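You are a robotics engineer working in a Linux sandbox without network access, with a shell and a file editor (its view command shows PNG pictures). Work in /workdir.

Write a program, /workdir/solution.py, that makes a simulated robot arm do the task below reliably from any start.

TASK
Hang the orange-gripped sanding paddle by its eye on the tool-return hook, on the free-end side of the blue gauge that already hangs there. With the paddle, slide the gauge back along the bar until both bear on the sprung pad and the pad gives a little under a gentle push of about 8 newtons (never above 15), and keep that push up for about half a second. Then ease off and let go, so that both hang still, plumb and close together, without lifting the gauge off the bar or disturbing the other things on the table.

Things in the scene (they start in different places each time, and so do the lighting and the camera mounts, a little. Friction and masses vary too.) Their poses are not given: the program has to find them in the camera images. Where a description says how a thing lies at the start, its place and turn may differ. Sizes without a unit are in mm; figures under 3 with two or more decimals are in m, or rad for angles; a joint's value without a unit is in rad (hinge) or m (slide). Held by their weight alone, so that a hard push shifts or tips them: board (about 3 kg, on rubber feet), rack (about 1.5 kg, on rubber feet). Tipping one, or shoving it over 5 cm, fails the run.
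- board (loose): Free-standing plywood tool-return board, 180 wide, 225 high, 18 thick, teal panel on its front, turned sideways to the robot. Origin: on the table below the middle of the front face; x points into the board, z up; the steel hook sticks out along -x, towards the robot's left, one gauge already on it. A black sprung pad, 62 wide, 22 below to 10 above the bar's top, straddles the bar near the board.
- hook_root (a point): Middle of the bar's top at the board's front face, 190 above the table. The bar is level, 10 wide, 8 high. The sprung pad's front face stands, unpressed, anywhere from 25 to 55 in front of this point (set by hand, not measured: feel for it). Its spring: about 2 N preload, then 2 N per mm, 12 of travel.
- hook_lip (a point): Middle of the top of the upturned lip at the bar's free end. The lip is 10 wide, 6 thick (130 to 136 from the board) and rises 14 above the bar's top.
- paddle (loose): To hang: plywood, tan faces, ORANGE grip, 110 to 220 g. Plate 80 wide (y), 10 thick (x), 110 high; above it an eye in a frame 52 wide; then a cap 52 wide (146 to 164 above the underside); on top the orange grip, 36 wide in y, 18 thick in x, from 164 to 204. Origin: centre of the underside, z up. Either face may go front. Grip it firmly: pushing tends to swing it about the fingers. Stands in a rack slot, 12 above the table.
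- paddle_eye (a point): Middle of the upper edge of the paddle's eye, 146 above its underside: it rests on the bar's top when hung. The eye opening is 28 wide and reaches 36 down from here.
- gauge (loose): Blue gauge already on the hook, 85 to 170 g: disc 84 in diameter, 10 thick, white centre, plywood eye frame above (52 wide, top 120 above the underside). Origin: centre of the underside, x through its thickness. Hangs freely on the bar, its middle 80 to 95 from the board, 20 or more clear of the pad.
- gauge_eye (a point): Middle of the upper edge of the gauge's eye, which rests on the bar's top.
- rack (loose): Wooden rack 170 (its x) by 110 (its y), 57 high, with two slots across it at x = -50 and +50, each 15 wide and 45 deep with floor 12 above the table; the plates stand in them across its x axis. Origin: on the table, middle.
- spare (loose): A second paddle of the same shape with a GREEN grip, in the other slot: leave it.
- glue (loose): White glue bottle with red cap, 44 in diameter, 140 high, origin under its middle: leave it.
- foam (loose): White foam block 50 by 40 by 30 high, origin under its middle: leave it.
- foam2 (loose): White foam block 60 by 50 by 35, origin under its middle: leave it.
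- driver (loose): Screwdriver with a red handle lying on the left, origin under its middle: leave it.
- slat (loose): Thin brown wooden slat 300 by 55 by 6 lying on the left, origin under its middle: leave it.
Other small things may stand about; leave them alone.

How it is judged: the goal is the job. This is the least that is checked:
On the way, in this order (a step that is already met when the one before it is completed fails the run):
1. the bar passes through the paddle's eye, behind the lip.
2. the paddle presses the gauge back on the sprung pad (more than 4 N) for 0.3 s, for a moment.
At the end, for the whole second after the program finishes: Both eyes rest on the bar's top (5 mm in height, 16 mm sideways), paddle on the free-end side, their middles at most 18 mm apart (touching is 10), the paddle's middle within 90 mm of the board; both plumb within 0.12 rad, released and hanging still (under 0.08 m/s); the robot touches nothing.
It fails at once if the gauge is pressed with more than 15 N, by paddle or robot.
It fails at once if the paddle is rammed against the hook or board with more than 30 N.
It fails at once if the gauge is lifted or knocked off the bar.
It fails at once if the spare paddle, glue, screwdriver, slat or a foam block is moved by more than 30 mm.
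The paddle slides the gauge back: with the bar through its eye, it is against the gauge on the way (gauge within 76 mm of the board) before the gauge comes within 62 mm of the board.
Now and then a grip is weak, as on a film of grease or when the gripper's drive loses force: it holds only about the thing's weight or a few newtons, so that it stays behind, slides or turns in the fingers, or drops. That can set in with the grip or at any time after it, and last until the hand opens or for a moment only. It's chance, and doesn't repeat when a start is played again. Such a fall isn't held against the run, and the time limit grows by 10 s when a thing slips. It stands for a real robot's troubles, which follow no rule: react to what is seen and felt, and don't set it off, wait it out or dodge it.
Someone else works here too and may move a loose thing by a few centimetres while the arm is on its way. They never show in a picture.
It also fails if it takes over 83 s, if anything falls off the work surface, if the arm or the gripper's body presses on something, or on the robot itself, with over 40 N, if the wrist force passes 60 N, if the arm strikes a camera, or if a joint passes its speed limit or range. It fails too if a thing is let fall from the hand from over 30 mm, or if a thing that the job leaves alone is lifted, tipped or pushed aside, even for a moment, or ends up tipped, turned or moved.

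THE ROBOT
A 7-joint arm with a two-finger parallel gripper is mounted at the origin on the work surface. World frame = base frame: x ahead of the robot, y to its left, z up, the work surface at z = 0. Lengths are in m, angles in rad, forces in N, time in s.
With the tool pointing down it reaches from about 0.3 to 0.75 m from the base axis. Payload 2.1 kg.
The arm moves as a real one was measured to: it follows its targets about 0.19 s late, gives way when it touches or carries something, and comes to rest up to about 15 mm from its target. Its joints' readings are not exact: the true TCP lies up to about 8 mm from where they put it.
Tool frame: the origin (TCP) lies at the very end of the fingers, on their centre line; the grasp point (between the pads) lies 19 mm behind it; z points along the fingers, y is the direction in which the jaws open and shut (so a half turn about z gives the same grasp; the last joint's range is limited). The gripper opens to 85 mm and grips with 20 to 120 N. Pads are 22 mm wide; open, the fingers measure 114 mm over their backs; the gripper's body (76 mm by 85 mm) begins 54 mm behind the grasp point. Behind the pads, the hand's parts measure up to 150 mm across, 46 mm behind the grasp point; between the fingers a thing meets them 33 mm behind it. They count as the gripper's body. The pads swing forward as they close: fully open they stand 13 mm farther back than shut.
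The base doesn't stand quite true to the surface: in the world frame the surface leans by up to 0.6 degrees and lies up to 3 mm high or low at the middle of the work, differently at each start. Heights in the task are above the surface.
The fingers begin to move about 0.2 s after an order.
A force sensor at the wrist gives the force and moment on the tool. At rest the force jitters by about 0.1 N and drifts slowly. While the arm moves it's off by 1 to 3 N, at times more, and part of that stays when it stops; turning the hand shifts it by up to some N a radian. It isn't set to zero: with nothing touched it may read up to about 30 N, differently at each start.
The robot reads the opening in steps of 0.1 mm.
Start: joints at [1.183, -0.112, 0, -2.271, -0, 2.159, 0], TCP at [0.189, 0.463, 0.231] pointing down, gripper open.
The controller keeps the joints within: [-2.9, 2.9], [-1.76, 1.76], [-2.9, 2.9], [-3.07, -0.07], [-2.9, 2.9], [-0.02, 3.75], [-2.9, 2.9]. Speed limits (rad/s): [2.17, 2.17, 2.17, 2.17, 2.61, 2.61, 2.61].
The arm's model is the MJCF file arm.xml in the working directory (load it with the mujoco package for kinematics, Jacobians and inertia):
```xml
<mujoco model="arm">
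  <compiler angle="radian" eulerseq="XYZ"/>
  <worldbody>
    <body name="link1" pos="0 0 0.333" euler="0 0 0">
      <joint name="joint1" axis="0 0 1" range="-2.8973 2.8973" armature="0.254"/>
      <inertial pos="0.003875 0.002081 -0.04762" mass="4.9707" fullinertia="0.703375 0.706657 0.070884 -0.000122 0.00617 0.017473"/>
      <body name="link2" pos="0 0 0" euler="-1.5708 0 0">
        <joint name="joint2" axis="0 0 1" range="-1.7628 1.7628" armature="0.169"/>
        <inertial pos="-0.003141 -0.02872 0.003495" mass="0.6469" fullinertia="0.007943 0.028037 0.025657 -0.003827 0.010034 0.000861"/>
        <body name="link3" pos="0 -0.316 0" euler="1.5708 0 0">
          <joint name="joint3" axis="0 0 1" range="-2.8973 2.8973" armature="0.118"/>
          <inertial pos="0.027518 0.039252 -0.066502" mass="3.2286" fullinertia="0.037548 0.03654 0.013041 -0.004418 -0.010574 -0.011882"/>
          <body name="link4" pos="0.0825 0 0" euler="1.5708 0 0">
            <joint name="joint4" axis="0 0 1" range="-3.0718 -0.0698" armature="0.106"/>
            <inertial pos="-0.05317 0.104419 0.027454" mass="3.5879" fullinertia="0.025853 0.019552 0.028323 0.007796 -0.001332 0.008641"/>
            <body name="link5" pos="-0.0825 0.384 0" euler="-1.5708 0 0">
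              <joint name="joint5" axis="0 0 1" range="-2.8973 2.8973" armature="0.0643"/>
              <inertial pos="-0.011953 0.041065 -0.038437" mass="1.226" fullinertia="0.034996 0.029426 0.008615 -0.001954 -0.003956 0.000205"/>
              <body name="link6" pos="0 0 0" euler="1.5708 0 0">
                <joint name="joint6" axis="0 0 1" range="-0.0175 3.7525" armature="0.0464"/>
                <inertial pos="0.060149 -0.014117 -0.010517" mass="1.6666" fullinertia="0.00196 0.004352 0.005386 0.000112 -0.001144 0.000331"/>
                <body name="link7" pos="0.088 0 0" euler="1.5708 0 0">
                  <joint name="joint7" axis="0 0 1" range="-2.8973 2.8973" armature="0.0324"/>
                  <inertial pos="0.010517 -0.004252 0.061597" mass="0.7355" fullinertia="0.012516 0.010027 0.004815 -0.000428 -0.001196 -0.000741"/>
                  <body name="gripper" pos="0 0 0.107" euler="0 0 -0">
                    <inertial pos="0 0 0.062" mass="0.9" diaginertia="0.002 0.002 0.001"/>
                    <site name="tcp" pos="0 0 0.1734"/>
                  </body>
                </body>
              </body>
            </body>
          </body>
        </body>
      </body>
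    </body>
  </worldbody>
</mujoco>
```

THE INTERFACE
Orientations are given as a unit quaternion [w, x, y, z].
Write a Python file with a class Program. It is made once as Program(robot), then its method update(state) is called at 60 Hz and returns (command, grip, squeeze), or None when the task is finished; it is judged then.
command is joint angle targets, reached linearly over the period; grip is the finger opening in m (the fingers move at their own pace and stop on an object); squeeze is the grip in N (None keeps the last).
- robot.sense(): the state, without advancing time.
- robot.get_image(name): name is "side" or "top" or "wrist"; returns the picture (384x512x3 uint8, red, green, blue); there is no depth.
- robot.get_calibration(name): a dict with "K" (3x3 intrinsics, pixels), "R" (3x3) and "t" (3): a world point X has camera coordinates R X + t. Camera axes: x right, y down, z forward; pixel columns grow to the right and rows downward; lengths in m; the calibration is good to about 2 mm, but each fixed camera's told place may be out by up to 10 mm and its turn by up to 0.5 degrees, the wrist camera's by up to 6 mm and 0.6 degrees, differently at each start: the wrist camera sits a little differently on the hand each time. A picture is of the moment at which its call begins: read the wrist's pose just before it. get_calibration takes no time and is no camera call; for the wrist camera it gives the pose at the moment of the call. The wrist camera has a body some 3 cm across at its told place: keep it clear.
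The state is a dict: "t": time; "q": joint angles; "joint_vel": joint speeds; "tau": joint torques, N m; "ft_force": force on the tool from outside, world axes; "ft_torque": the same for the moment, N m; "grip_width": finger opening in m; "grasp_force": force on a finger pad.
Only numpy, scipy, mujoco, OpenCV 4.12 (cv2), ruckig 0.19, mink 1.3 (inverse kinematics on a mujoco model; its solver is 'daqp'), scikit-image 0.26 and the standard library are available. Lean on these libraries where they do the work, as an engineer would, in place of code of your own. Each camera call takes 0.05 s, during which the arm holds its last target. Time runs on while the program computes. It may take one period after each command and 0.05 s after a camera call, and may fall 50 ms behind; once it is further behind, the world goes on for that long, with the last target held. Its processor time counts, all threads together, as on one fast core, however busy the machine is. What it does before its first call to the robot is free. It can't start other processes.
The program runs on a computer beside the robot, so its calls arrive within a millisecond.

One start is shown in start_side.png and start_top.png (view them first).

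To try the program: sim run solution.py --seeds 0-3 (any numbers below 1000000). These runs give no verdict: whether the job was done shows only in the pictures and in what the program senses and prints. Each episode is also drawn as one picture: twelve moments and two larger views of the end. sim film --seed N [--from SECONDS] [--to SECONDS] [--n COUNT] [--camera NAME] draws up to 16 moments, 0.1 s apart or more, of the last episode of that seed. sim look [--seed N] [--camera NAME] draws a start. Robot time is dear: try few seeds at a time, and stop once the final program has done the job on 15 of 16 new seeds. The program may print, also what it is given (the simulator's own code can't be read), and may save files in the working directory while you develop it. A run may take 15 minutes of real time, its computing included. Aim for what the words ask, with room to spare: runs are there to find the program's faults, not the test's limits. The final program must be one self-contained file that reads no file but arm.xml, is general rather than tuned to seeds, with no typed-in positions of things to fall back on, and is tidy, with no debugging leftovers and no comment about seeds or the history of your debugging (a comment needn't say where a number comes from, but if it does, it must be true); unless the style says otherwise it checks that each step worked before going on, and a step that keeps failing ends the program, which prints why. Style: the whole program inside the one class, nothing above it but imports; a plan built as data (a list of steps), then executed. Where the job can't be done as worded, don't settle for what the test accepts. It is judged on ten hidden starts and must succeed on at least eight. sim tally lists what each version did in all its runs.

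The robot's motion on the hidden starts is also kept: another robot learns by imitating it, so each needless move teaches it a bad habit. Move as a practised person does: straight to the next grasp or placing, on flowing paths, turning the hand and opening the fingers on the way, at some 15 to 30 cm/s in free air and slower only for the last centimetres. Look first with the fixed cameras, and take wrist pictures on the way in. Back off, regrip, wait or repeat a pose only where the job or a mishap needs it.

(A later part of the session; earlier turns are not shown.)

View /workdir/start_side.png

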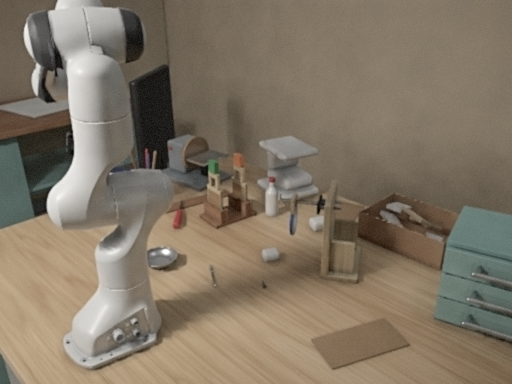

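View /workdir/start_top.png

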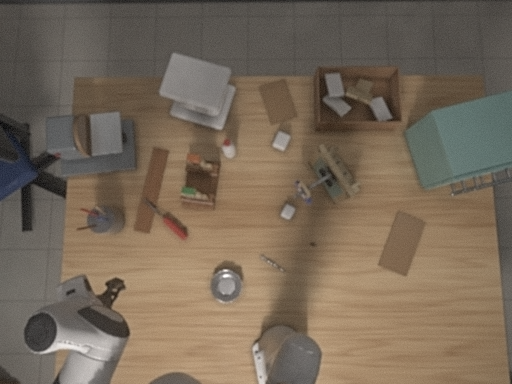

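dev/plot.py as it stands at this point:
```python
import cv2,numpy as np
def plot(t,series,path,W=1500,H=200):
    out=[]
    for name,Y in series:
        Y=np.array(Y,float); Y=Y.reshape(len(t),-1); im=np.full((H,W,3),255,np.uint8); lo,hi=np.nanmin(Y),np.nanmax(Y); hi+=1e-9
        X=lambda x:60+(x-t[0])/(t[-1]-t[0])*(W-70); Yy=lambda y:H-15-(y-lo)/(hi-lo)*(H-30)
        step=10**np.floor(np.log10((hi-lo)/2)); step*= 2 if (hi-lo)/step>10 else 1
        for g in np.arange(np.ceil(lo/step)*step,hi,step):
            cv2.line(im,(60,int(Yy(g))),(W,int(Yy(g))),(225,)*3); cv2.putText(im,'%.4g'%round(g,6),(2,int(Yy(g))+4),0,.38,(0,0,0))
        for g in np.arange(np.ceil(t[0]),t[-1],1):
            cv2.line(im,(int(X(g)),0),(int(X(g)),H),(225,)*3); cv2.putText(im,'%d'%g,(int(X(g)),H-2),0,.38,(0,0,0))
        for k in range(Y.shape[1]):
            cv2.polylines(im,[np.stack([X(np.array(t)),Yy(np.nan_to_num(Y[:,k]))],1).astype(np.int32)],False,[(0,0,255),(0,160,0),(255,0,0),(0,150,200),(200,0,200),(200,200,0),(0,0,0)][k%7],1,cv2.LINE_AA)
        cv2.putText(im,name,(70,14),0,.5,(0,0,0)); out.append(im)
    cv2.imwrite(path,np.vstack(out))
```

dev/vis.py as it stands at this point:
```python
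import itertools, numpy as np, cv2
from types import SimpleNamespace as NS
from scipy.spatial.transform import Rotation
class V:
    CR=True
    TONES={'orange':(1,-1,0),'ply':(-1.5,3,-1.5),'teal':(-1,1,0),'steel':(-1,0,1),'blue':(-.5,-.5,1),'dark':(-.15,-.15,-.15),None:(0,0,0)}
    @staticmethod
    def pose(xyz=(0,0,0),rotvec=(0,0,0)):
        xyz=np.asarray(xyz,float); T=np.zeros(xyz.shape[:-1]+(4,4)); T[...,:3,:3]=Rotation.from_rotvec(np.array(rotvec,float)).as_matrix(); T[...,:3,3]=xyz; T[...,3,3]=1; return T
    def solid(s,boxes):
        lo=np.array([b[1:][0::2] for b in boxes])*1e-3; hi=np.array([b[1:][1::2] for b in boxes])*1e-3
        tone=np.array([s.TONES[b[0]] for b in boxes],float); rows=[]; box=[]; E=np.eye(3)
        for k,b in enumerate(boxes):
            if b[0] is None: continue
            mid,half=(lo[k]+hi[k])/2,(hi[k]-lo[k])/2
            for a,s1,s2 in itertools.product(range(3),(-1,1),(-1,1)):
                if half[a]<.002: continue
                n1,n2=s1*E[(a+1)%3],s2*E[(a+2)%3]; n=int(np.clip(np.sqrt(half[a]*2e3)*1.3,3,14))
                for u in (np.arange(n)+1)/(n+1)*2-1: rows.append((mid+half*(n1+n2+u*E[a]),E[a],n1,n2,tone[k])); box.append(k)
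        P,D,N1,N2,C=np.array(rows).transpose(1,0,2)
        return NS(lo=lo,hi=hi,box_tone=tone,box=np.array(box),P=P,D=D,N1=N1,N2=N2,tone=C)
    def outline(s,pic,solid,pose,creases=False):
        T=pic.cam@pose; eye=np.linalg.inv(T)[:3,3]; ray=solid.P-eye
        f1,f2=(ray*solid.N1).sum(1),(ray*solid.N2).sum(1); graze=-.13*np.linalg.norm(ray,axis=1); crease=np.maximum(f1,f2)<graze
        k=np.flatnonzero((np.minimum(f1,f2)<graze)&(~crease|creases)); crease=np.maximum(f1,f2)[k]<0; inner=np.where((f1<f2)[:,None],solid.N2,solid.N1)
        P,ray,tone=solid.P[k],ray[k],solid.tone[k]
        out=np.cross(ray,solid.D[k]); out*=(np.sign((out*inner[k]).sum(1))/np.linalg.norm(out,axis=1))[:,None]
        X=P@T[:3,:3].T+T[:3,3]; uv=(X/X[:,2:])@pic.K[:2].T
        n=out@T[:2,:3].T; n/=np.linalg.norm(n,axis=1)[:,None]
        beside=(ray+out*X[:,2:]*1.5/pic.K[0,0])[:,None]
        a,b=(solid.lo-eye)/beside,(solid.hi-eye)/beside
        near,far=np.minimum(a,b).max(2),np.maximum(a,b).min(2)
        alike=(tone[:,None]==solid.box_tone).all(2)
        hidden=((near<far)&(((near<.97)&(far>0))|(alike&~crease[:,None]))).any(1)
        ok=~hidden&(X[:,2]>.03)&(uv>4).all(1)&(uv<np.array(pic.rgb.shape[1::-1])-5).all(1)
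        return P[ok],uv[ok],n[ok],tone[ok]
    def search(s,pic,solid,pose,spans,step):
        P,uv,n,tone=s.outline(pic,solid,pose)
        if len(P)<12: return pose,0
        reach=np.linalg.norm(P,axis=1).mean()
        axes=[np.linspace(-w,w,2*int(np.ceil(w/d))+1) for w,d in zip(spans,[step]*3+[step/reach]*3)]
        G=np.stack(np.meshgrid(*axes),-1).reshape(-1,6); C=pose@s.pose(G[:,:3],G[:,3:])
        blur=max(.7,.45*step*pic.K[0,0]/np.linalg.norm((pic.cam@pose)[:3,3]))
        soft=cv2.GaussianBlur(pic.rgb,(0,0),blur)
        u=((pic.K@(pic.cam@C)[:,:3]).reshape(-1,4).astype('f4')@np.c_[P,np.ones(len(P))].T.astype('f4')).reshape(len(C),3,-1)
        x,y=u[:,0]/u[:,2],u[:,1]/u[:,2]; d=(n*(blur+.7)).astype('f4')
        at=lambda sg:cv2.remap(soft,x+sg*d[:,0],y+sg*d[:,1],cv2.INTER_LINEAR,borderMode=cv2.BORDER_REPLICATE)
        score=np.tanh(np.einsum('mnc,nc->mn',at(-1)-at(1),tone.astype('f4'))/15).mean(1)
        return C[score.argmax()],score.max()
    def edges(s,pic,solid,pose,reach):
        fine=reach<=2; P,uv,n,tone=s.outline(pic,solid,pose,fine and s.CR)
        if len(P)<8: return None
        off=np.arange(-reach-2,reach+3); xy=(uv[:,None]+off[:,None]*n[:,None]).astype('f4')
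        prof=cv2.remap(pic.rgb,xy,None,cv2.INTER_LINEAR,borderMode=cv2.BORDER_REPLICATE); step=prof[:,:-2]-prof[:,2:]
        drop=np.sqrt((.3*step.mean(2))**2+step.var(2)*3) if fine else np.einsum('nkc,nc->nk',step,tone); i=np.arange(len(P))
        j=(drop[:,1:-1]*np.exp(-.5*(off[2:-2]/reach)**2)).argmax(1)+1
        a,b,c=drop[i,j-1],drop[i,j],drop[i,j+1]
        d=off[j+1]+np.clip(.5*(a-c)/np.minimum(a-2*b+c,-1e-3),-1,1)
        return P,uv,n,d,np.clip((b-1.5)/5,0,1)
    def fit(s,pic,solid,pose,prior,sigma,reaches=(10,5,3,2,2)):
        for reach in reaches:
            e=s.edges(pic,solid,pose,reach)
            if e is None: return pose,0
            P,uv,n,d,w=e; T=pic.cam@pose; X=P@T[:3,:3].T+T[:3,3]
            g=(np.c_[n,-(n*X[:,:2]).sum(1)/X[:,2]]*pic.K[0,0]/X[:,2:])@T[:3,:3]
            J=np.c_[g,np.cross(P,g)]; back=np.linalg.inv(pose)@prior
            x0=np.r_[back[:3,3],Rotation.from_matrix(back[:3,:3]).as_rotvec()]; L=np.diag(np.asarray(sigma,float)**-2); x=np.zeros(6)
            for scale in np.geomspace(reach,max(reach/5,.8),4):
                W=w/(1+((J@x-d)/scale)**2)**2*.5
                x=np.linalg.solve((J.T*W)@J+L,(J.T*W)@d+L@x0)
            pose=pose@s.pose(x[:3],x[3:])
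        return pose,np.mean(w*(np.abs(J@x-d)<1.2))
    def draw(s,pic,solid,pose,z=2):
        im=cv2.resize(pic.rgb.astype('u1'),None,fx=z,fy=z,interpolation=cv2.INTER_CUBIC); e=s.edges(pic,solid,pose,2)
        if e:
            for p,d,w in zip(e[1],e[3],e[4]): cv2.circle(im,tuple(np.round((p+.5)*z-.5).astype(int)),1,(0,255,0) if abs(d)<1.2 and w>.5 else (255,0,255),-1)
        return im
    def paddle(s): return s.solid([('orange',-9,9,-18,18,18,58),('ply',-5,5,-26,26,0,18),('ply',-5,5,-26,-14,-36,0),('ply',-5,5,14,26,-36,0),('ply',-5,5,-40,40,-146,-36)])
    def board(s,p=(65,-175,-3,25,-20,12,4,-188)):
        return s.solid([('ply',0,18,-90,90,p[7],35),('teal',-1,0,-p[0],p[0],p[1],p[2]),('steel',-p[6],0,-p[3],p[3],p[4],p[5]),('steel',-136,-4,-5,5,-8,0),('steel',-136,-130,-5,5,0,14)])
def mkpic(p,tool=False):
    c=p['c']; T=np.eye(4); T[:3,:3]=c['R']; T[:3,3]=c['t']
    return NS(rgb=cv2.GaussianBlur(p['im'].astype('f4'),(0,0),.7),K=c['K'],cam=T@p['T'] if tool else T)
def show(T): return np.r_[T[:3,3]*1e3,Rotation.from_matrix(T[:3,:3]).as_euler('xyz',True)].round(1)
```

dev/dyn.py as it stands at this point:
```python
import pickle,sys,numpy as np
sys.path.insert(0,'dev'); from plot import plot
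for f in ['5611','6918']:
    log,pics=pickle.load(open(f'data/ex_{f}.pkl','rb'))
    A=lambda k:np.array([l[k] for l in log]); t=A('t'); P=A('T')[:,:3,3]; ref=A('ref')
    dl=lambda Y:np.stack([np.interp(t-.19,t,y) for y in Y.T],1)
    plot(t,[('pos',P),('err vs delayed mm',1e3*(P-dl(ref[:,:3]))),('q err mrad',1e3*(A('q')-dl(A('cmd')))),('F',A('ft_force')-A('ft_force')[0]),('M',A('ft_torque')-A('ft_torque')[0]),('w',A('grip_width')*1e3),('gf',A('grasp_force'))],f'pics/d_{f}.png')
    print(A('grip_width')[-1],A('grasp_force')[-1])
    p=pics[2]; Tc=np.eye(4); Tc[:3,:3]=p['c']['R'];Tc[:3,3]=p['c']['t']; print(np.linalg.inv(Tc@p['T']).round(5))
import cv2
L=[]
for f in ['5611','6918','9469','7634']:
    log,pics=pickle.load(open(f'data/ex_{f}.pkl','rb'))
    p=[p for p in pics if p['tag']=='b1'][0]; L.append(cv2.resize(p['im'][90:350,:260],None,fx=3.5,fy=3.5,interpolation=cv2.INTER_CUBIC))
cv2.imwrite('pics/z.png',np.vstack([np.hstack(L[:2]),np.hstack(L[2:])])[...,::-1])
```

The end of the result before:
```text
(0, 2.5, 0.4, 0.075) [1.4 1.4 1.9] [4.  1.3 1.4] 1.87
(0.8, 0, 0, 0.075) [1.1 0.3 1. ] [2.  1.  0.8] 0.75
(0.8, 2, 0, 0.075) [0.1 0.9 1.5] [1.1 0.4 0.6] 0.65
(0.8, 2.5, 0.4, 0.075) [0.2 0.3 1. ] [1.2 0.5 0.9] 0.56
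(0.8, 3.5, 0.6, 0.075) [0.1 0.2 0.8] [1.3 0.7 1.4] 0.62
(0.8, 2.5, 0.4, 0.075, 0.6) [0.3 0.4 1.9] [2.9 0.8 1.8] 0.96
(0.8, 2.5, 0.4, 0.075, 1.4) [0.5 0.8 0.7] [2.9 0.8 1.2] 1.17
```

```bash
cd /workdir; cat > solution.py <<'E'
import itertools
from collections import Counter, deque
from types import SimpleNamespace

import cv2
import mink
import mujoco
import numpy as np
import ruckig
from scipy.spatial.transform import Rotation
from skimage.feature import peak_local_max


class Program:
    """Hangs the orange paddle on the hook and presses the gauge home with it.

    Poses are 4x4 matrices. The paddle's frame sits at the top of its eye and the
    board's at the hook's root, so that a hung paddle has the board's axes.
    """

    # Parts as boxes in mm: colour, x range, y range, z range.
    PADDLE = [("orange", -9, 9, -18, 18, 18, 58), ("ply", -5, 5, -26, 26, 0, 18),
              ("ply", -5, 5, -26, -14, -36, 0), ("ply", -5, 5, 14, 26, -36, 0),
              ("ply", -5, 5, -40, 40, -146, -36)]
    BOARD = [("ply", 0, 18, -90, 90, -188, 35), ("teal", -1, 0, -65, 65, -175, -3),
             ("steel", -4, 0, -25, 25, -20, 12), ("steel", -136, -4, -5, 5, -8, 0),
             ("steel", -136, -130, -5, 5, 0, 14)]
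    PAD_AND_GAUGE = [("steel", -40, -32, -31, 31, -22, 10), ("ply", -93, -83, -26, 26, -24, 12),
                     ("blue", -93, -83, -38, 38, -104, -28)]
    OPEN_PADS = [("dark", -11, 11, 42.7, 50.2, -50, -13), ("dark", -11, 11, -50.2, -42.7, -50, -13)]
    SHUT_HAND = [("dark", -14, 14, -26, 26, -45, 0), ("dark", -20, 20, -45, 45, -65, -30),
                 ("dark", -20, 20, -75, 75, -100, -45)]
    # RGB weights that read higher on each material than on what surrounds it.
    TONES = {"orange": (1, -1, 0), "ply": (-1.5, 3, -1.5), "teal": (-1, 1, 0), "steel": (-1, 0, 1),
             "blue": (-.5, -.5, 1), "dark": (-.15, -.15, -.15)}

    # The arm as a spring-damper with friction, fitted to recorded motion.
    JOINT_STIFFNESS = np.array([43, 32, 45, 9, 52, 23, 9.])
    JOINT_DAMPING = np.array([7.1, 5.1, 6.2, 3.6, 6.6, 2.3, 1.4])
    JOINT_FRICTION = np.array([.7, .75, .65, .4, .75, .65, .3])
    HAND_STIFFNESS = np.repeat([300, 18.], 3)
    HAND_DAMPING = np.repeat([27, 2.4], 3)
    DELAY = .07
    PERIOD = 1 / 60

    # The paddle in the tool frame when gripped across its thickness.
    GRASP = np.array([[0, 1, 0, 0], [1, 0, 0, 0], [0, 0, -1, .026], [0, 0, 0, 1.]])
    SQUEEZE = 110
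    EYE_HEIGHT = .146
    BAR_HEIGHT = .190
    OVER_LIP = .021      # the eye's top above the bar when the lip is centred in the eye
    OVER_BAR = .004      # the same while sliding along the bar
    PUSH = 8.
    PUSH_TIME = .55
    TRIES = 4

    def __init__(self, robot):
        cv2.setNumThreads(1)
        self.robot = robot
        self.model = mujoco.MjModel.from_xml_path("arm.xml")
        self.measured = mink.Configuration(self.model)
        self.planned = mink.Configuration(self.model)
        self.tool_task = mink.FrameTask("tcp", "site", position_cost=1, orientation_cost=.3)
        self.posture_task = mink.PostureTask(self.model, cost=[0, 0, .02, 0, 0, 0, 0])
        self.paddle_shape = self.shape(self.PADDLE)
        self.board_shape = self.shape(self.BOARD)
        self.hand_shape = self.shape(self.SHUT_HAND)

        self.mount = np.eye(4)
        self.paddle = self.spare = self.board = self.held = None
        self.forces = deque(maxlen=60)
        self.force_zero = np.zeros(3)
        self.trim = np.zeros(6)
        self.drag = np.zeros(7)
        self.soft_axis = np.zeros(3)
        self.lead = 0.
        self.looked = 0.
        self.opening = .085

        # Each step returns None, or what went wrong; the plan then goes on at its fallback.
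        self.plan = [
            dict(name="survey", run=self.survey, fallback="survey"),
            dict(name="reach", run=self.reach, fallback="reach"),
            dict(name="grip", run=self.grip, fallback="reach"),
            dict(name="lift", run=self.lift, fallback="reach"),
            dict(name="carry", run=self.carry, fallback="carry"),
            dict(name="thread", run=self.thread, fallback="carry"),
            dict(name="press", run=self.press, fallback="press"),
            dict(name="release", run=self.release, fallback="reach"),
        ]
        self.job = self.execute()

    def update(self, state):
        self.observe(state)
        if next(self.job, "finished") == "finished":
            return None
        return self.servo(), self.opening, self.SQUEEZE

    def execute(self):
        self.planned.update(self.state["q"])
        self.posture_task.set_target(self.state["q"])
        self.stop_at(self.tool)
        self.commanded = self.now
        names = [step["name"] for step in self.plan]
        failures = Counter()
        index = 0
        while index < len(self.plan):
            step = self.plan[index]
            trouble = yield from step["run"]()
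            if trouble is None:
                index += 1
                continue
            failures[step["name"]] += 1
            print(f"{self.now:.1f} s, {step['name']}: {trouble}")
            if failures[step["name"]] >= self.TRIES:
                print(f"Giving up: '{step['name']}' keeps failing.")
                return
            index = names.index(step["fallback"])
        print(f"Done after {self.now:.1f} s.")

    # ------------------------------------------------------------------ steps

    def survey(self):
        """Find both grips and the board with the fixed cameras."""
        yield from self.calibrate_mount()
        views = [self.picture("top"), self.picture("side")]
        grip_height = .012 + .190
        pairs = [(a + b, orange, green)
                 for a, orange in self.spots(views, self.orangeness, grip_height)
                 for b, green in self.spots(views, self.greenness, grip_height)
                 if .075 < np.linalg.norm(orange - green) < .125]
        if not pairs:
            return "no orange grip beside a green one"
        _, orange, green = max(pairs, key=lambda pair: pair[0])
        across = (orange - green) * np.sign(orange[0] - green[0])
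        turn = (0, 0, np.arctan2(across[1], across[0]))
        self.paddle = self.pose((*orange, .012 + self.EYE_HEIGHT), turn)
        self.spare = self.pose((*green, .012 + self.EYE_HEIGHT), turn)

        gauges = self.spots(views, self.blueness, self.BAR_HEIGHT - .066)
        if not gauges:
            return "no blue gauge in sight"
        laden = self.shape(self.BOARD + self.PAD_AND_GAUGE)
        guesses = [self.pose((*gauges[0][1], self.BAR_HEIGHT), (0, 0, yaw)) @ self.pose((.088, 0, 0))
                   for yaw in np.radians(np.arange(-140, -20, 6))]
        self.board, score = max((self.search(views[0], laden, guess, (.02, .02, 0, 0, 0, 0), .005)
                                 for guess in guesses), key=lambda found: found[1])
        if score < .06:
            return "no board behind the gauge"

    def reach(self):
        """Fly to the grip, steering by wrist pictures, and come down around it."""
        def over(height):
            return self.paddle @ self.pose((0, 0, height)) @ self.inverse(self.GRASP)

        hover = .075
        self.opening = .055
        rise = max(0, over(hover)[2, 3] - self.goal[2, 3])
        self.move(self.pose((0, 0, rise)) @ self.goal, .15)
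        self.move(over(hover), .28)
        height, seen = hover, False
        while True:
            yield
            gap = self.offset(over(0), self.tool)
            aside, above = np.linalg.norm(gap[:2]), -gap[2]
            if above > .012 and self.due(self.paddle @ (0, 0, .04, 1)):
                seen = self.locate_paddle((yield from self.glance()))
                self.move(over(height), .15)
            if height and seen and aside < .045 and self.state["grip_width"] > .045:
                height = 0
                self.move(over(0), .13)
            if not height and aside < .002 and abs(above) < .006:
                return
            if self.now > self.arrival + 1.5:
                return "could not get to the grip" if seen else "the paddle is not where it was"

    def grip(self):
        """Close on the grip and see how the paddle sits in the hand."""
        self.opening = 0
        start = self.now
        while self.now < start + 1 and self.state["grasp_force"] < .5 * self.SQUEEZE:
            yield
        self.held = self.GRASP.copy()
        self.held[[0, 2], 3] = (self.inverse(self.tool) @ self.paddle)[[0, 2], 3]
        if not self.holding() or self.state["grasp_force"] < .5 * self.SQUEEZE:
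            yield from self.let_go(.055)
            return "no firm hold on the grip"

    def lift(self):
        """Draw the paddle out of its slot, checking that it comes along."""
        start, grasped = self.tool, self.held
        self.move(self.goal @ self.pose((0, 0, -.15)), .22)
        checked = False
        while (risen := self.tool[2, 3] - start[2, 3]) < .055 and self.holding():
            yield
            if not checked and risen > .012:
                checked = True
                seen = self.locate_held((yield from self.glance()))
                if not seen or np.linalg.norm(self.offset(grasped, self.held)[:3]) > .006:
                    break
            if self.now > self.arrival:
                break
        else:
            if self.holding():
                return
        self.stop_at(self.reference(self.now))
        if self.holding():
            self.move(start @ grasped @ self.inverse(self.held), .08)
            yield from self.settle()
        yield from self.let_go(.055)
        return "the paddle slipped in the fingers"

    def carry(self):
        """Swing the paddle round to the hook and line its eye up with the lip."""
        far, near = np.array([-.195, 0, .115]), np.array([-.160, 0, self.OVER_LIP])
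        route = np.linspace(self.carried()[:2, 3], (self.board @ (*far, 1))[:2], 30)
        spare = (np.outer([-.026, 0, .026], self.spare[:2, 1]) + self.spare[:2, 3])[:, None]
        if np.linalg.norm(route - spare, axis=2).min() < .06:
            far[2] += .075
            self.move(self.pose((0, 0, .075)) @ self.goal, .2)
            while self.carried()[2, 3] < .14 + self.EYE_HEIGHT and self.now < self.arrival:
                yield
        aim, seen = far, False
        self.move(self.at_hook(aim), .27)
        while True:
            yield
            if not self.holding():
                return "the paddle fell"
            if self.due(self.board @ (-.03, 0, 0, 1)):
                picture = yield from self.glance()
                seen = self.locate_held(picture) & self.locate_board(picture)
                self.move(self.at_hook(aim), .15)
            miss = self.offset(self.board @ self.pose(aim), self.carried())
            if aim is far and seen and np.linalg.norm(miss[:2]) < .07:
                aim = near
                self.move(self.at_hook(aim), .17)
            elif aim is near and seen and (np.abs(miss) < (.008, .002, .004, .05, .05, .05)).all():
                return
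            if self.now > self.arrival + 1.5:
                return "could not line up with the hook" if seen else "hook or paddle not recognised"

    def thread(self):
        """Pass the eye over the lip."""
        self.move(self.at_hook((-.117, 0, self.OVER_LIP)), .06)
        self.force_zero = np.mean(list(self.forces)[-12:], axis=0)
        while self.eye()[0] < -.123:
            yield
            if self.push() > 5 or self.now > self.arrival + 1 or not self.holding():
                self.stop_at(self.tool)
                self.move(self.at_hook((-.17, 0, self.OVER_LIP)), .06)
                yield from self.settle()
                return "the eye did not pass the lip"
        self.force_zero = np.mean(list(self.forces)[-24:], axis=0)

    def press(self):
        """Slide the gauge back, lean on the pad with the set force, and ease off."""
        self.move(self.at_hook((-.117, 0, self.OVER_BAR)), .045)
        self.soft_axis = self.board[:3, 0]
        start = last = self.now
        speed, held_for, trouble = 0., 0., None
        while held_for < self.PUSH_TIME and not trouble:
            yield
            dt, last = self.now - last, self.now
            push, along = self.push(), self.eye()[0]
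            speed = min(speed + .1 * dt, .03, .005 * (self.PUSH - push))
            self.shift(self.soft_axis * speed * dt)
            held_for = held_for + dt if abs(push - self.PUSH) < 1 else 0
            if along < -.078 and push > 6:
                trouble = "something jams short of the pad"
            elif along > -.030 or self.now > start + 8:
                trouble = "the pad was not felt"
        self.move(self.at_hook((self.eye()[0] - .0045, 0, self.OVER_BAR)), .04)
        yield from self.settle()
        self.soft_axis = np.zeros(3)
        return trouble

    def release(self):
        """Lower the eye onto the bar, let go, rise clear and check how the paddle hangs."""
        self.force_zero = np.mean(list(self.forces)[-6:], axis=0)
        self.move(self.pose((0, 0, -self.OVER_BAR - .005)) @ self.goal, .01)
        while self.force()[2] < .8 and self.now < self.arrival:
            yield
        self.stop_at(self.tool)
        self.paddle = self.carried()
        yield from self.let_go(.032)
        self.move(self.pose((0, 0, .07)) @ self.goal, .15)
        yield from self.settle()
        picture = yield from self.glance()
        self.locate_board(picture)
        if not self.locate_paddle(picture):
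            return "the paddle is not on the hook"
        hang = self.offset(self.board, self.paddle)
        if hang[0] < -.08 or (np.abs(hang[1:5]) > (.01, .006, .1, .1)).any():
            return "the paddle does not hang right"

    # ------------------------------------------------------------------- hand

    def observe(self, state):
        self.state, self.now = state, state["t"]
        self.measured.update(state["q"])
        self.tool = self.measured.get_transform_frame_to_world("tcp", "site").as_matrix()
        self.forces.append(state["ft_force"])

    def force(self):
        return np.mean(list(self.forces)[-5:], axis=0) - self.force_zero

    def push(self):
        return -self.force() @ self.board[:3, 0]

    def holding(self):
        return self.state["grip_width"] > .012

    def carried(self):
        return self.tool @ self.held

    def eye(self):
        """Where the held paddle's eye is, from the hook's root."""
        return self.offset(self.board, self.carried())[:3]

    def at_hook(self, eye):
        """The tool pose that puts the held paddle's eye there."""
        return self.board @ self.pose(eye) @ self.inverse(self.held)

    def let_go(self, opening):
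        self.opening = opening
        start = self.now
        while self.state["grip_width"] < opening - .008 and self.now < start + 1.5:
            yield

    # ----------------------------------------------------------------- motion

    def move(self, goal, speed):
        """Add a stroke to a new goal. Strokes overlap, which rounds the corners between them."""
        shift = goal[:3, 3] - self.goal[:3, 3]
        turn = Rotation.from_matrix(goal[:3, :3] @ self.goal[:3, :3].T).as_rotvec()
        length = max(np.linalg.norm(shift), .2 * np.linalg.norm(turn))
        if length < 3e-4:
            return
        limits = ruckig.InputParameter(1)
        limits.target_position = [1]
        limits.max_velocity = [speed / length]
        limits.max_acceleration = [min(.7, 5 * speed) / length]
        limits.max_jerk = [min(3, 25 * speed) / length]
        profile = ruckig.Trajectory(1)
        ruckig.Ruckig(1).calculate(limits, profile)
        self.strokes.append((self.now, profile, shift, turn))
        self.goal = goal
        self.arrival = max(self.arrival, self.now + profile.duration + self.DELAY)

    def shift(self, step):
        self.origin = self.pose(step) @ self.origin
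        self.goal = self.pose(step) @ self.goal

    def stop_at(self, pose):
        self.origin, self.goal, self.strokes, self.arrival = pose, pose, [], self.now

    def settle(self):
        while self.now < self.arrival:
            yield

    def reference(self, time, strokes=None):
        pose = self.origin.copy()
        for start, profile, shift, turn in strokes or self.strokes:
            share = profile.at_time(min(max(time - start, 0), profile.duration))[0][0]
            pose[:3, 3] += share * shift
            pose[:3, :3] = cv2.Rodrigues(share * turn)[0] @ pose[:3, :3]
        return pose

    def servo(self):
        """Joint targets: inverse kinematics, the arm's lag and friction fed forward, and a PI trim."""
        while self.strokes and self.strokes[0][0] + self.strokes[0][1].duration < self.now - .2:
            self.origin = self.reference(self.now, [self.strokes.pop(0)])
        time, span = self.now + self.PERIOD + self.lead, .05
        before, target, after = (self.reference(time + k * span) for k in (-1, 0, 1))
        previous = self.planned.q
        self.tool_task.set_target(mink.SE3.from_matrix(target))
        for _ in range(2):
            rate = mink.solve_ik(self.planned, [self.tool_task, self.posture_task], 1, "daqp", 1e-6)
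            self.planned.integrate_inplace(rate, 1)
        self.drag = np.clip(self.drag + (self.planned.q - previous) / .003, -1, 1)

        error = self.twist(self.tool, self.reference(self.now - self.DELAY))
        error[:3] -= self.soft_axis * (error[:3] @ self.soft_axis)
        bound = np.repeat([.015, .06], 3)
        self.trim = np.clip(self.trim + 2.5 * error * (self.now - self.commanded), -bound, bound)
        self.commanded = self.now

        data, wrist, tip = self.planned.data, np.zeros((6, 7)), np.zeros((6, 7))
        mujoco.mj_forward(self.model, data)
        mujoco.mj_jacBody(self.model, data, wrist[:3], wrist[3:], self.model.body("gripper").id)
        mujoco.mj_jacSite(self.model, data, tip[:3], tip[3:], self.model.site("tcp").id)
        freedom = np.diag([1, 1, .2, 1, 1, 1, 1])
        to_joints = freedom @ np.linalg.pinv(tip @ freedom)
        stiffness = np.diag(self.JOINT_STIFFNESS) + (wrist.T * self.HAND_STIFFNESS) @ wrist
        damping = np.diag(self.JOINT_DAMPING) + (wrist.T * self.HAND_DAMPING) @ wrist
        coming = to_joints @ self.twist(before, target) / span
        going = to_joints @ self.twist(target, after) / span
        torque = np.zeros(7)
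        mujoco.mj_mulM(self.model, data, torque, (going - coming) / span)
        torque += damping @ (coming + going) / 2 + self.JOINT_FRICTION * self.drag
        command = self.planned.q + np.linalg.solve(stiffness, torque) + to_joints @ (self.trim + .4 * error)
        return np.clip(command, *(self.model.jnt_range + (.03, -.03)).T)

    # ---------------------------------------------------------------- looking

    def picture(self, camera):
        self.observe(self.robot.sense())
        tool, told = self.tool, self.robot.get_calibration(camera)
        rgb = cv2.GaussianBlur(self.robot.get_image(camera).astype(np.float32), (0, 0), .7)
        self.observe(self.robot.sense())
        return SimpleNamespace(rgb=rgb, K=told["K"], view=self.view(told, camera, tool), tool=tool)

    def view(self, told, camera, tool):
        """The world in the camera's frame, with the wrist camera's mount corrected."""
        view = np.vstack([np.c_[told["R"], told["t"]], (0, 0, 0, 1)])
        return view @ tool @ self.mount @ self.inverse(tool) if camera == "wrist" else view

    def glance(self):
        """A wrist picture on the move; the target runs ahead to bridge the camera's pause."""
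        self.lead = .025
        yield
        self.lead, self.looked = 0., self.now
        return self.picture("wrist")

    def due(self, point):
        """Whether it is time for another wrist picture of this point."""
        if self.now < self.looked + .3:
            return False
        told = self.robot.get_calibration("wrist")
        u, v, depth = told["K"] @ (told["R"] @ point[:3] + told["t"])
        return self.now > self.arrival or (30 < u / depth < 480 and 30 < v / depth < 350)

    def calibrate_mount(self):
        """Correct the wrist camera's told place by where it sees the open pads."""
        picture = yield from self.glance()
        pads = self.shape(self.OPEN_PADS, grazing=0)
        seen, _ = self.search(picture, pads, picture.tool, (.006, .006, .006, 0, 0, 0), .0015)
        seen, quality = self.fit(picture, pads, seen, picture.tool, [.004] * 3 + [.002] * 3, (3, 3))
        if quality > .3:
            self.mount = self.mount @ self.inverse(picture.tool) @ seen

    def locate_paddle(self, picture):
        guess, _ = self.search(picture, self.paddle_shape, self.paddle, (.05, .05, 0, 0, 0, 0), .003)
        guess, _ = self.search(picture, self.paddle_shape, guess, (.004, .004, .006, 0, 0, .1), .002)
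        pose, quality = self.fit(picture, self.paddle_shape, guess, self.levelled(guess),
                                 (.02, .02, .005, .01, .02, .1))
        if quality > .5:
            self.paddle = pose
        return quality > .5

    def locate_held(self, picture):
        """Follow the paddle in the fingers, where it can only slide and turn in its own plane."""
        def settle(guess):
            return self.fit(picture, self.paddle_shape, guess, guess,
                            (.001, .003, .003, .03, .004, .004), (3, 2, 2))

        known = picture.tool @ self.held
        pose, quality = settle(known)
        if quality < .55:
            slid, _ = self.search(picture, self.paddle_shape, known @ self.pose((0, 0, -.012)),
                                  (0, .015, .021, .3, 0, 0), .002)
            pose, quality = max((pose, quality + .05), settle(slid), key=lambda found: found[1])
        if quality > .45:
            self.held = self.inverse(picture.tool) @ pose
        return quality > .45

    def locate_board(self, picture):
        guess, _ = self.search(picture, self.board_shape, self.board, (.05, .05, 0, 0, 0, .17), .007)
        pose, quality = self.fit(picture, self.board_shape, guess, self.levelled(guess),
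                                 (.02, .02, .006, .01, .01, .1), (8, 5, 3, 2, 2))
        if quality > .5:
            self.board = pose
        return quality > .5

    @staticmethod
    def orangeness(r, g, b):
        return r - g - 2 * np.maximum(np.abs(r - 3 * g + 2 * b) - 15, 0) - 20

    @staticmethod
    def greenness(r, g, b):
        return g - np.maximum(r, b)

    @staticmethod
    def blueness(r, g, b):
        blue = 300 * (b - g) / (r + g + b + 30)
        around = cv2.medianBlur(np.clip(blue + 128, 0, 255).astype(np.uint8), 21) - np.float32(128)
        return blue - around + np.minimum(blue, 0) / 2

    def spots(self, views, colour, height):
        """Places within reach, best first, where both views show the colour at that height."""
        grid = np.stack(np.meshgrid(np.arange(.2, .8, .004), np.arange(-.6, .6, .004), [height], [1]), -1)[:, :, 0, 0]
        maps = []
        for picture in views:
            seen = grid @ (picture.K @ picture.view[:3]).T
            plane = cv2.remap(colour(*cv2.split(picture.rgb)), (seen[..., :2] / seen[..., 2:]).astype(np.float32),
                              None, cv2.INTER_LINEAR)
            maps.append(cv2.dilate(plane, np.ones((7, 7))))
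        both = cv2.GaussianBlur(np.minimum(*maps) + np.maximum(*maps) / 4, (0, 0), 2.5)
        return [(both[i, j], grid[i, j, :2]) for i, j in peak_local_max(both, 8, threshold_abs=8, num_peaks=4)]

    # ---------------------------------------------------------- model fitting

    def shape(self, boxes, grazing=.13):
        """Sample points on the boxes' edges, each with its direction, two face normals and tone."""
        bounds = np.array([box[1:] for box in boxes]).reshape(-1, 3, 2) / 1000
        tones = np.array([self.TONES[box[0]] for box in boxes], float)
        samples, axes = [], np.eye(3)
        for middle, half, tone in zip(bounds.mean(2), np.ptp(bounds, axis=2) / 2, tones):
            for k, a, b in itertools.product(np.flatnonzero(half > .0019), (-1, 1), (-1, 1)):
                one, other = a * axes[(k + 1) % 3], b * axes[(k + 2) % 3]
                count = int(np.clip(65 * np.sqrt(half[k]), 3, 14))
                samples += [(middle + half * (one + other + u * axes[k]), axes[k], one, other, tone)
                            for u in np.linspace(-1, 1, count + 2)[1:-1]]
        return SimpleNamespace(bounds=bounds, tones=tones, samples=np.array(samples), grazing=grazing)

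    @staticmethod
    def crossings(shape, eye, rays):
        """How far along each ray it enters each box (infinity for a miss)."""
        ends = (shape.bounds - eye[:, None]) / rays[:, None, :, None]
        enter, leave = ends.min(3).max(2), ends.max(3).min(2)
        return np.where((enter < leave) & (leave > 0), enter, np.inf)

    def outline(self, picture, shape, pose, creases=False):
        """The visible edge samples: model points, pixels, outward normals in the picture, tones."""
        view = picture.view @ pose
        eye = self.inverse(view)[:3, 3]
        rays = shape.samples[:, 0] - eye
        facing = -np.einsum("nfk,nk->nf", shape.samples[:, 2:4], rays) / np.linalg.norm(rays, axis=1)[:, None]
        use = (facing.max(1) > shape.grazing) & (creases | (facing.min(1) < shape.grazing))
        points, along, one, other, tones = shape.samples[use].transpose(1, 0, 2)
        rays, facing = rays[use], facing[use]
        outward = np.cross(rays, along)
        away = np.where(facing[:, :1] > facing[:, 1:], other, one)
        outward *= (np.sign((outward * away).sum(1)) / np.linalg.norm(outward, axis=1))[:, None]
        seen = points @ view[:3, :3].T + view[:3, 3]
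        pixels = seen / seen[:, 2:] @ picture.K[:2].T
        normals = outward @ view[:2, :3].T
        normals /= np.linalg.norm(normals, axis=1)[:, None]

        beside = self.crossings(shape, eye, rays + outward * seen[:, 2:] * 1.5 / picture.K[0, 0])
        merges = (tones[:, None] == shape.tones).all(2) & (facing.min(1) < 0)[:, None]
        hidden = (beside < np.where(merges, np.inf, .97)).any(1)
        if shape is self.board_shape:
            in_tool = self.inverse(picture.tool) @ pose
            hidden |= (self.crossings(self.hand_shape, (in_tool @ (*eye, 1))[:3], rays @ in_tool[:3, :3].T) < 1).any(1)
        size = np.array(picture.rgb.shape[1::-1])
        keep = ~hidden & (seen[:, 2] > .03) & (pixels > 4).all(1) & (pixels < size - 5).all(1)
        return points[keep], pixels[keep], normals[keep], tones[keep]

    def search(self, picture, shape, pose, spans, step):
        """The pose on a grid around this one whose outline best lies on colour edges, and its score."""
        points, _, normals, tones = self.outline(picture, shape, pose)
        if len(points) < 12:
            return pose, 0
        steps = np.repeat([step, step / np.linalg.norm(points, axis=1).mean()], 3)
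        axes = [np.linspace(-span, span, 2 * int(np.ceil(span / d)) + 1) for span, d in zip(spans, steps)]
        grid = np.stack(np.meshgrid(*axes), -1).reshape(-1, 6)
        poses = pose @ self.pose(grid[:, :3], grid[:, 3:])
        blur = max(.7, .45 * step * picture.K[0, 0] / np.linalg.norm((picture.view @ pose)[:3, 3]))
        soft = cv2.GaussianBlur(picture.rgb, (0, 0), blur)
        projections = (picture.K @ picture.view[:3] @ poses).astype(np.float32)
        u, v, depth = (projections[:, k, :3] @ points.T.astype(np.float32) + projections[:, k, 3:] for k in range(3))
        du, dv = (normals.T * (blur + .7)).astype(np.float32)
        inside, outside = (cv2.remap(soft, u / depth + side * du, v / depth + side * dv, cv2.INTER_LINEAR,
                                     borderMode=cv2.BORDER_REPLICATE) for side in (-1, 1))
        scores = np.tanh(np.einsum("mnc,nc->mn", inside - outside, tones.astype(np.float32)) / 15).mean(1)
        return poses[scores.argmax()], scores.max()

    @staticmethod
    def edge_offsets(picture, pixels, normals, tones, reach):
        """The distance to the best edge along each normal, and its weight. Colour tells edges
        apart from afar but is blurred, so within two pixels the sharper brightness counts too."""
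        offsets = np.arange(-reach - 2, reach + 3)
        line = (pixels[:, None] + offsets[:, None] * normals[:, None]).astype(np.float32)
        colours = cv2.remap(picture.rgb, line, None, cv2.INTER_LINEAR, borderMode=cv2.BORDER_REPLICATE)
        change = colours[:, :-2] - colours[:, 2:]
        if reach > 2:
            strength = np.einsum("nkc,nc->nk", change, tones)
        else:
            strength = np.sqrt((.3 * change.mean(2)) ** 2 + 3 * change.var(2))
        best = (strength[:, 1:-1] * np.exp(-.5 * (offsets[2:-2] / reach) ** 2)).argmax(1)
        left, peak, right = (strength[np.arange(len(best)), best + k] for k in range(3))
        fraction = np.clip(.5 * (left - right) / np.minimum(left - 2 * peak + right, -1e-3), -1, 1)
        return best - reach + fraction, np.clip((peak - 1.5) / 5, 0, 1)

    def fit(self, picture, shape, pose, prior, sigmas, reaches=(4, 3, 2, 2)):
        """Pull the model's edges onto the picture's. Returns the pose and the share of edges matched."""
        belief = np.diag(np.asarray(sigmas, float) ** -2)
        for reach in reaches:
            points, pixels, normals, tones = self.outline(picture, shape, pose, creases=reach <= 2)
            if len(points) < 12:
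                return pose, 0
            distances, weights = self.edge_offsets(picture, pixels, normals, tones, reach)
            view = picture.view @ pose
            seen = points @ view[:3, :3].T + view[:3, 3]
            slopes = np.c_[normals, -(normals * seen[:, :2]).sum(1) / seen[:, 2]] * picture.K[0, 0] / seen[:, 2:]
            slopes = slopes @ view[:3, :3]
            jacobian = np.c_[slopes, np.cross(points, slopes)]
            pull, change = belief @ self.offset(pose, prior), np.zeros(6)
            for scale in np.geomspace(reach, max(reach / 5, .8), 4):
                weighted = jacobian.T * .5 * weights / (1 + ((jacobian @ change - distances) / scale) ** 2) ** 2
                change = np.linalg.solve(weighted @ jacobian + belief, weighted @ distances + pull)
            pose = pose @ self.pose(change[:3], change[3:])
        return pose, np.mean(weights * (np.abs(jacobian @ change - distances) < 1.2))

    # --------------------------------------------------------------- geometry

    @staticmethod
    def pose(position, turn=(0, 0, 0)):
        position = np.asarray(position, float)
        pose = np.tile(np.eye(4), position.shape[:-1] + (1, 1))
        pose[..., :3, :3] = Rotation.from_rotvec(np.array(turn, float)).as_matrix()
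        pose[..., :3, 3] = position
        return pose

    inverse = staticmethod(np.linalg.inv)

    @staticmethod
    def twist(start, end):
        """The shift and turn from one pose to another, in world axes."""
        return np.r_[end[:3, 3] - start[:3, 3], Rotation.from_matrix(end[:3, :3] @ start[:3, :3].T).as_rotvec()]

    def offset(self, start, end):
        """The same in the first pose's axes."""
        return self.twist(np.eye(4), self.inverse(start) @ end)

    def levelled(self, pose):
        return self.pose(pose[:3, 3], (0, 0, np.arctan2(pose[1, 0], pose[0, 0])))
E
cat > dev/run.py <<'E'
import sys,pickle,time,os,numpy as np
sys.path.insert(0,'.')
import solution
from scipy.spatial.transform import Rotation
def show(T): return np.r_[T[:3,3]*1e3,Rotation.from_matrix(T[:3,:3]).as_euler('xyz',True)].round(1).tolist()
class Program(solution.Program):
    def __init__(s,r):
        super().__init__(r); s.log=[]; s.pics=[]; s.txt=[]; s.stage=''; s.lastq=0; s.id=None
        for st in s.plan+getattr(s,'repairs',[]): st['run']=s.wrap(st['name'],st['run'])
    def say(s,*a): s.txt.append('%.2f '%s.now+' '.join(map(str,a)))
    def wrap(s,n,f):
        def g():
            s.stage=n; s.say('STEP',n); r=yield from f()
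            if r: s.say('   ->',r)
            return r
        return g
    def picture(s,c):
        p=super().picture(c); s.pics.append(dict(t=s.now,cam=c,rgb=p.rgb.round().clip(0,255).astype('u1'),K=p.K,view=p.view,tool=p.tool,stage=s.stage,fits=[],before=dict(paddle=s.paddle,board=s.board,held=s.held)))
        if c=='top' and s.id is None: s.id=int(p.view[0,3]*1e5)
        return p
    def fit(s,pic,shape,*a,**k):
        r=super().fit(pic,shape,*a,**k); s.lastq=r[1]; s.pics[-1]['fits'].append(('paddle' if shape is s.paddle_shape else 'board' if shape is s.board_shape else 'other',r[0],r[1])); return r
    def loc(s,n,f,p,attr,*a):
        t=time.process_time(); k=len(s.pics[-1]['fits']); r=f(p,*a); s.say('  ',n,bool(r),[round(float(x[2]),2) for x in s.pics[-1]['fits'][k:]],show(getattr(s,attr)),'%dms'%(1e3*(time.process_time()-t))); return r
    def locate_paddle(s,p,*a): return s.loc('paddle',super().locate_paddle,p,'paddle',*a)
    def locate_held(s,p): return s.loc('held  ',super().locate_held,p,'held')
    def locate_board(s,p): return s.loc('board ',super().locate_board,p,'board')
    def update(s,st):
        t=time.process_time()
        try: r=super().update(st)
        except Exception:
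            import traceback; traceback.print_exc(file=sys.stdout); r=None
        s.log.append(dict(s.state,stage=s.stage,tool=s.tool,ref=s.reference(s.now-s.DELAY),cmd=r[0] if r else s.log[-1]['cmd'],eye=s.eye() if s.held is not None else np.zeros(3),push=s.push() if s.board is not None else 0,F=s.force(),trim=s.trim.copy(),cpu=time.process_time()-t,held=s.held,board=s.board))
        if r is None or (s.now>80 and len(s.log)%60==0):
            s.say('mount',show(s.mount)); print('id',s.id); os.makedirs('data/r',exist_ok=True)
            pickle.dump((s.log,s.pics,s.txt),open(f'data/r/{s.id}.pkl','wb'))
        return r
E
cat > dev/rep.py <<'E'
import sys,pickle,numpy as np; sys.path[:0]=['.','dev']; from plot import plot
from scipy.spatial.transform import Rotation as R
for f in sys.argv[1:]:
    log,pics,txt=pickle.load(open(f'data/r/{f}.pkl','rb')); print('\n'.join(txt)); A=lambda k:np.array([l[k] for l in log]); t=A('t'); P=A('tool')[:,:3,3]
    v=np.linalg.norm(np.gradient(P,t,axis=0),axis=1); e=A('eye')*1e3; print('cpu median',np.median(A('cpu')))
    plot(t,[('speed',v),('err mm',np.clip(1e3*(P-A('ref')[:,:3,3]),-12,12)),('rot err deg',R.from_matrix(A('tool')[:,:3,:3]@A('ref')[:,:3,:3].transpose(0,2,1)).as_rotvec(True)),('eye x',np.clip(e[:,0],-200,0)),('eye yz',np.clip(e[:,1:],-8,30)),('F',np.c_[A('push'),A('F')[:,2]].clip(-5,15)),('w,gf',np.c_[A('grip_width')*1e3,A('grasp_force')])],f'pics/d_{f}.png')
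E
sim run dev/run.py --seeds 0-1
```

```text
seed 0: ran (15.83 s, 0.2 s of it while the program computed)
  peaks (forces smoothed over 0.04 s; joint_speed as a share of its limit): {'wrist_N': 7.31, 'joint_speed': 0.41}
  printed:
    Done after 14.4 s.
    id 6918
seed 1: ran (16.46 s, 0.16 s of it while the program computed)
  peaks (forces smoothed over 0.04 s; joint_speed as a share of its limit): {'wrist_N': 9.11, 'joint_speed': 0.29}
  printed:
    Done after 15.1 s.
    id 9469
seed 0 drawn, picture: /workdir/pics/film_14_0.png
seed 1 drawn, picture: /workdir/pics/film_14_1.png
2 run
```

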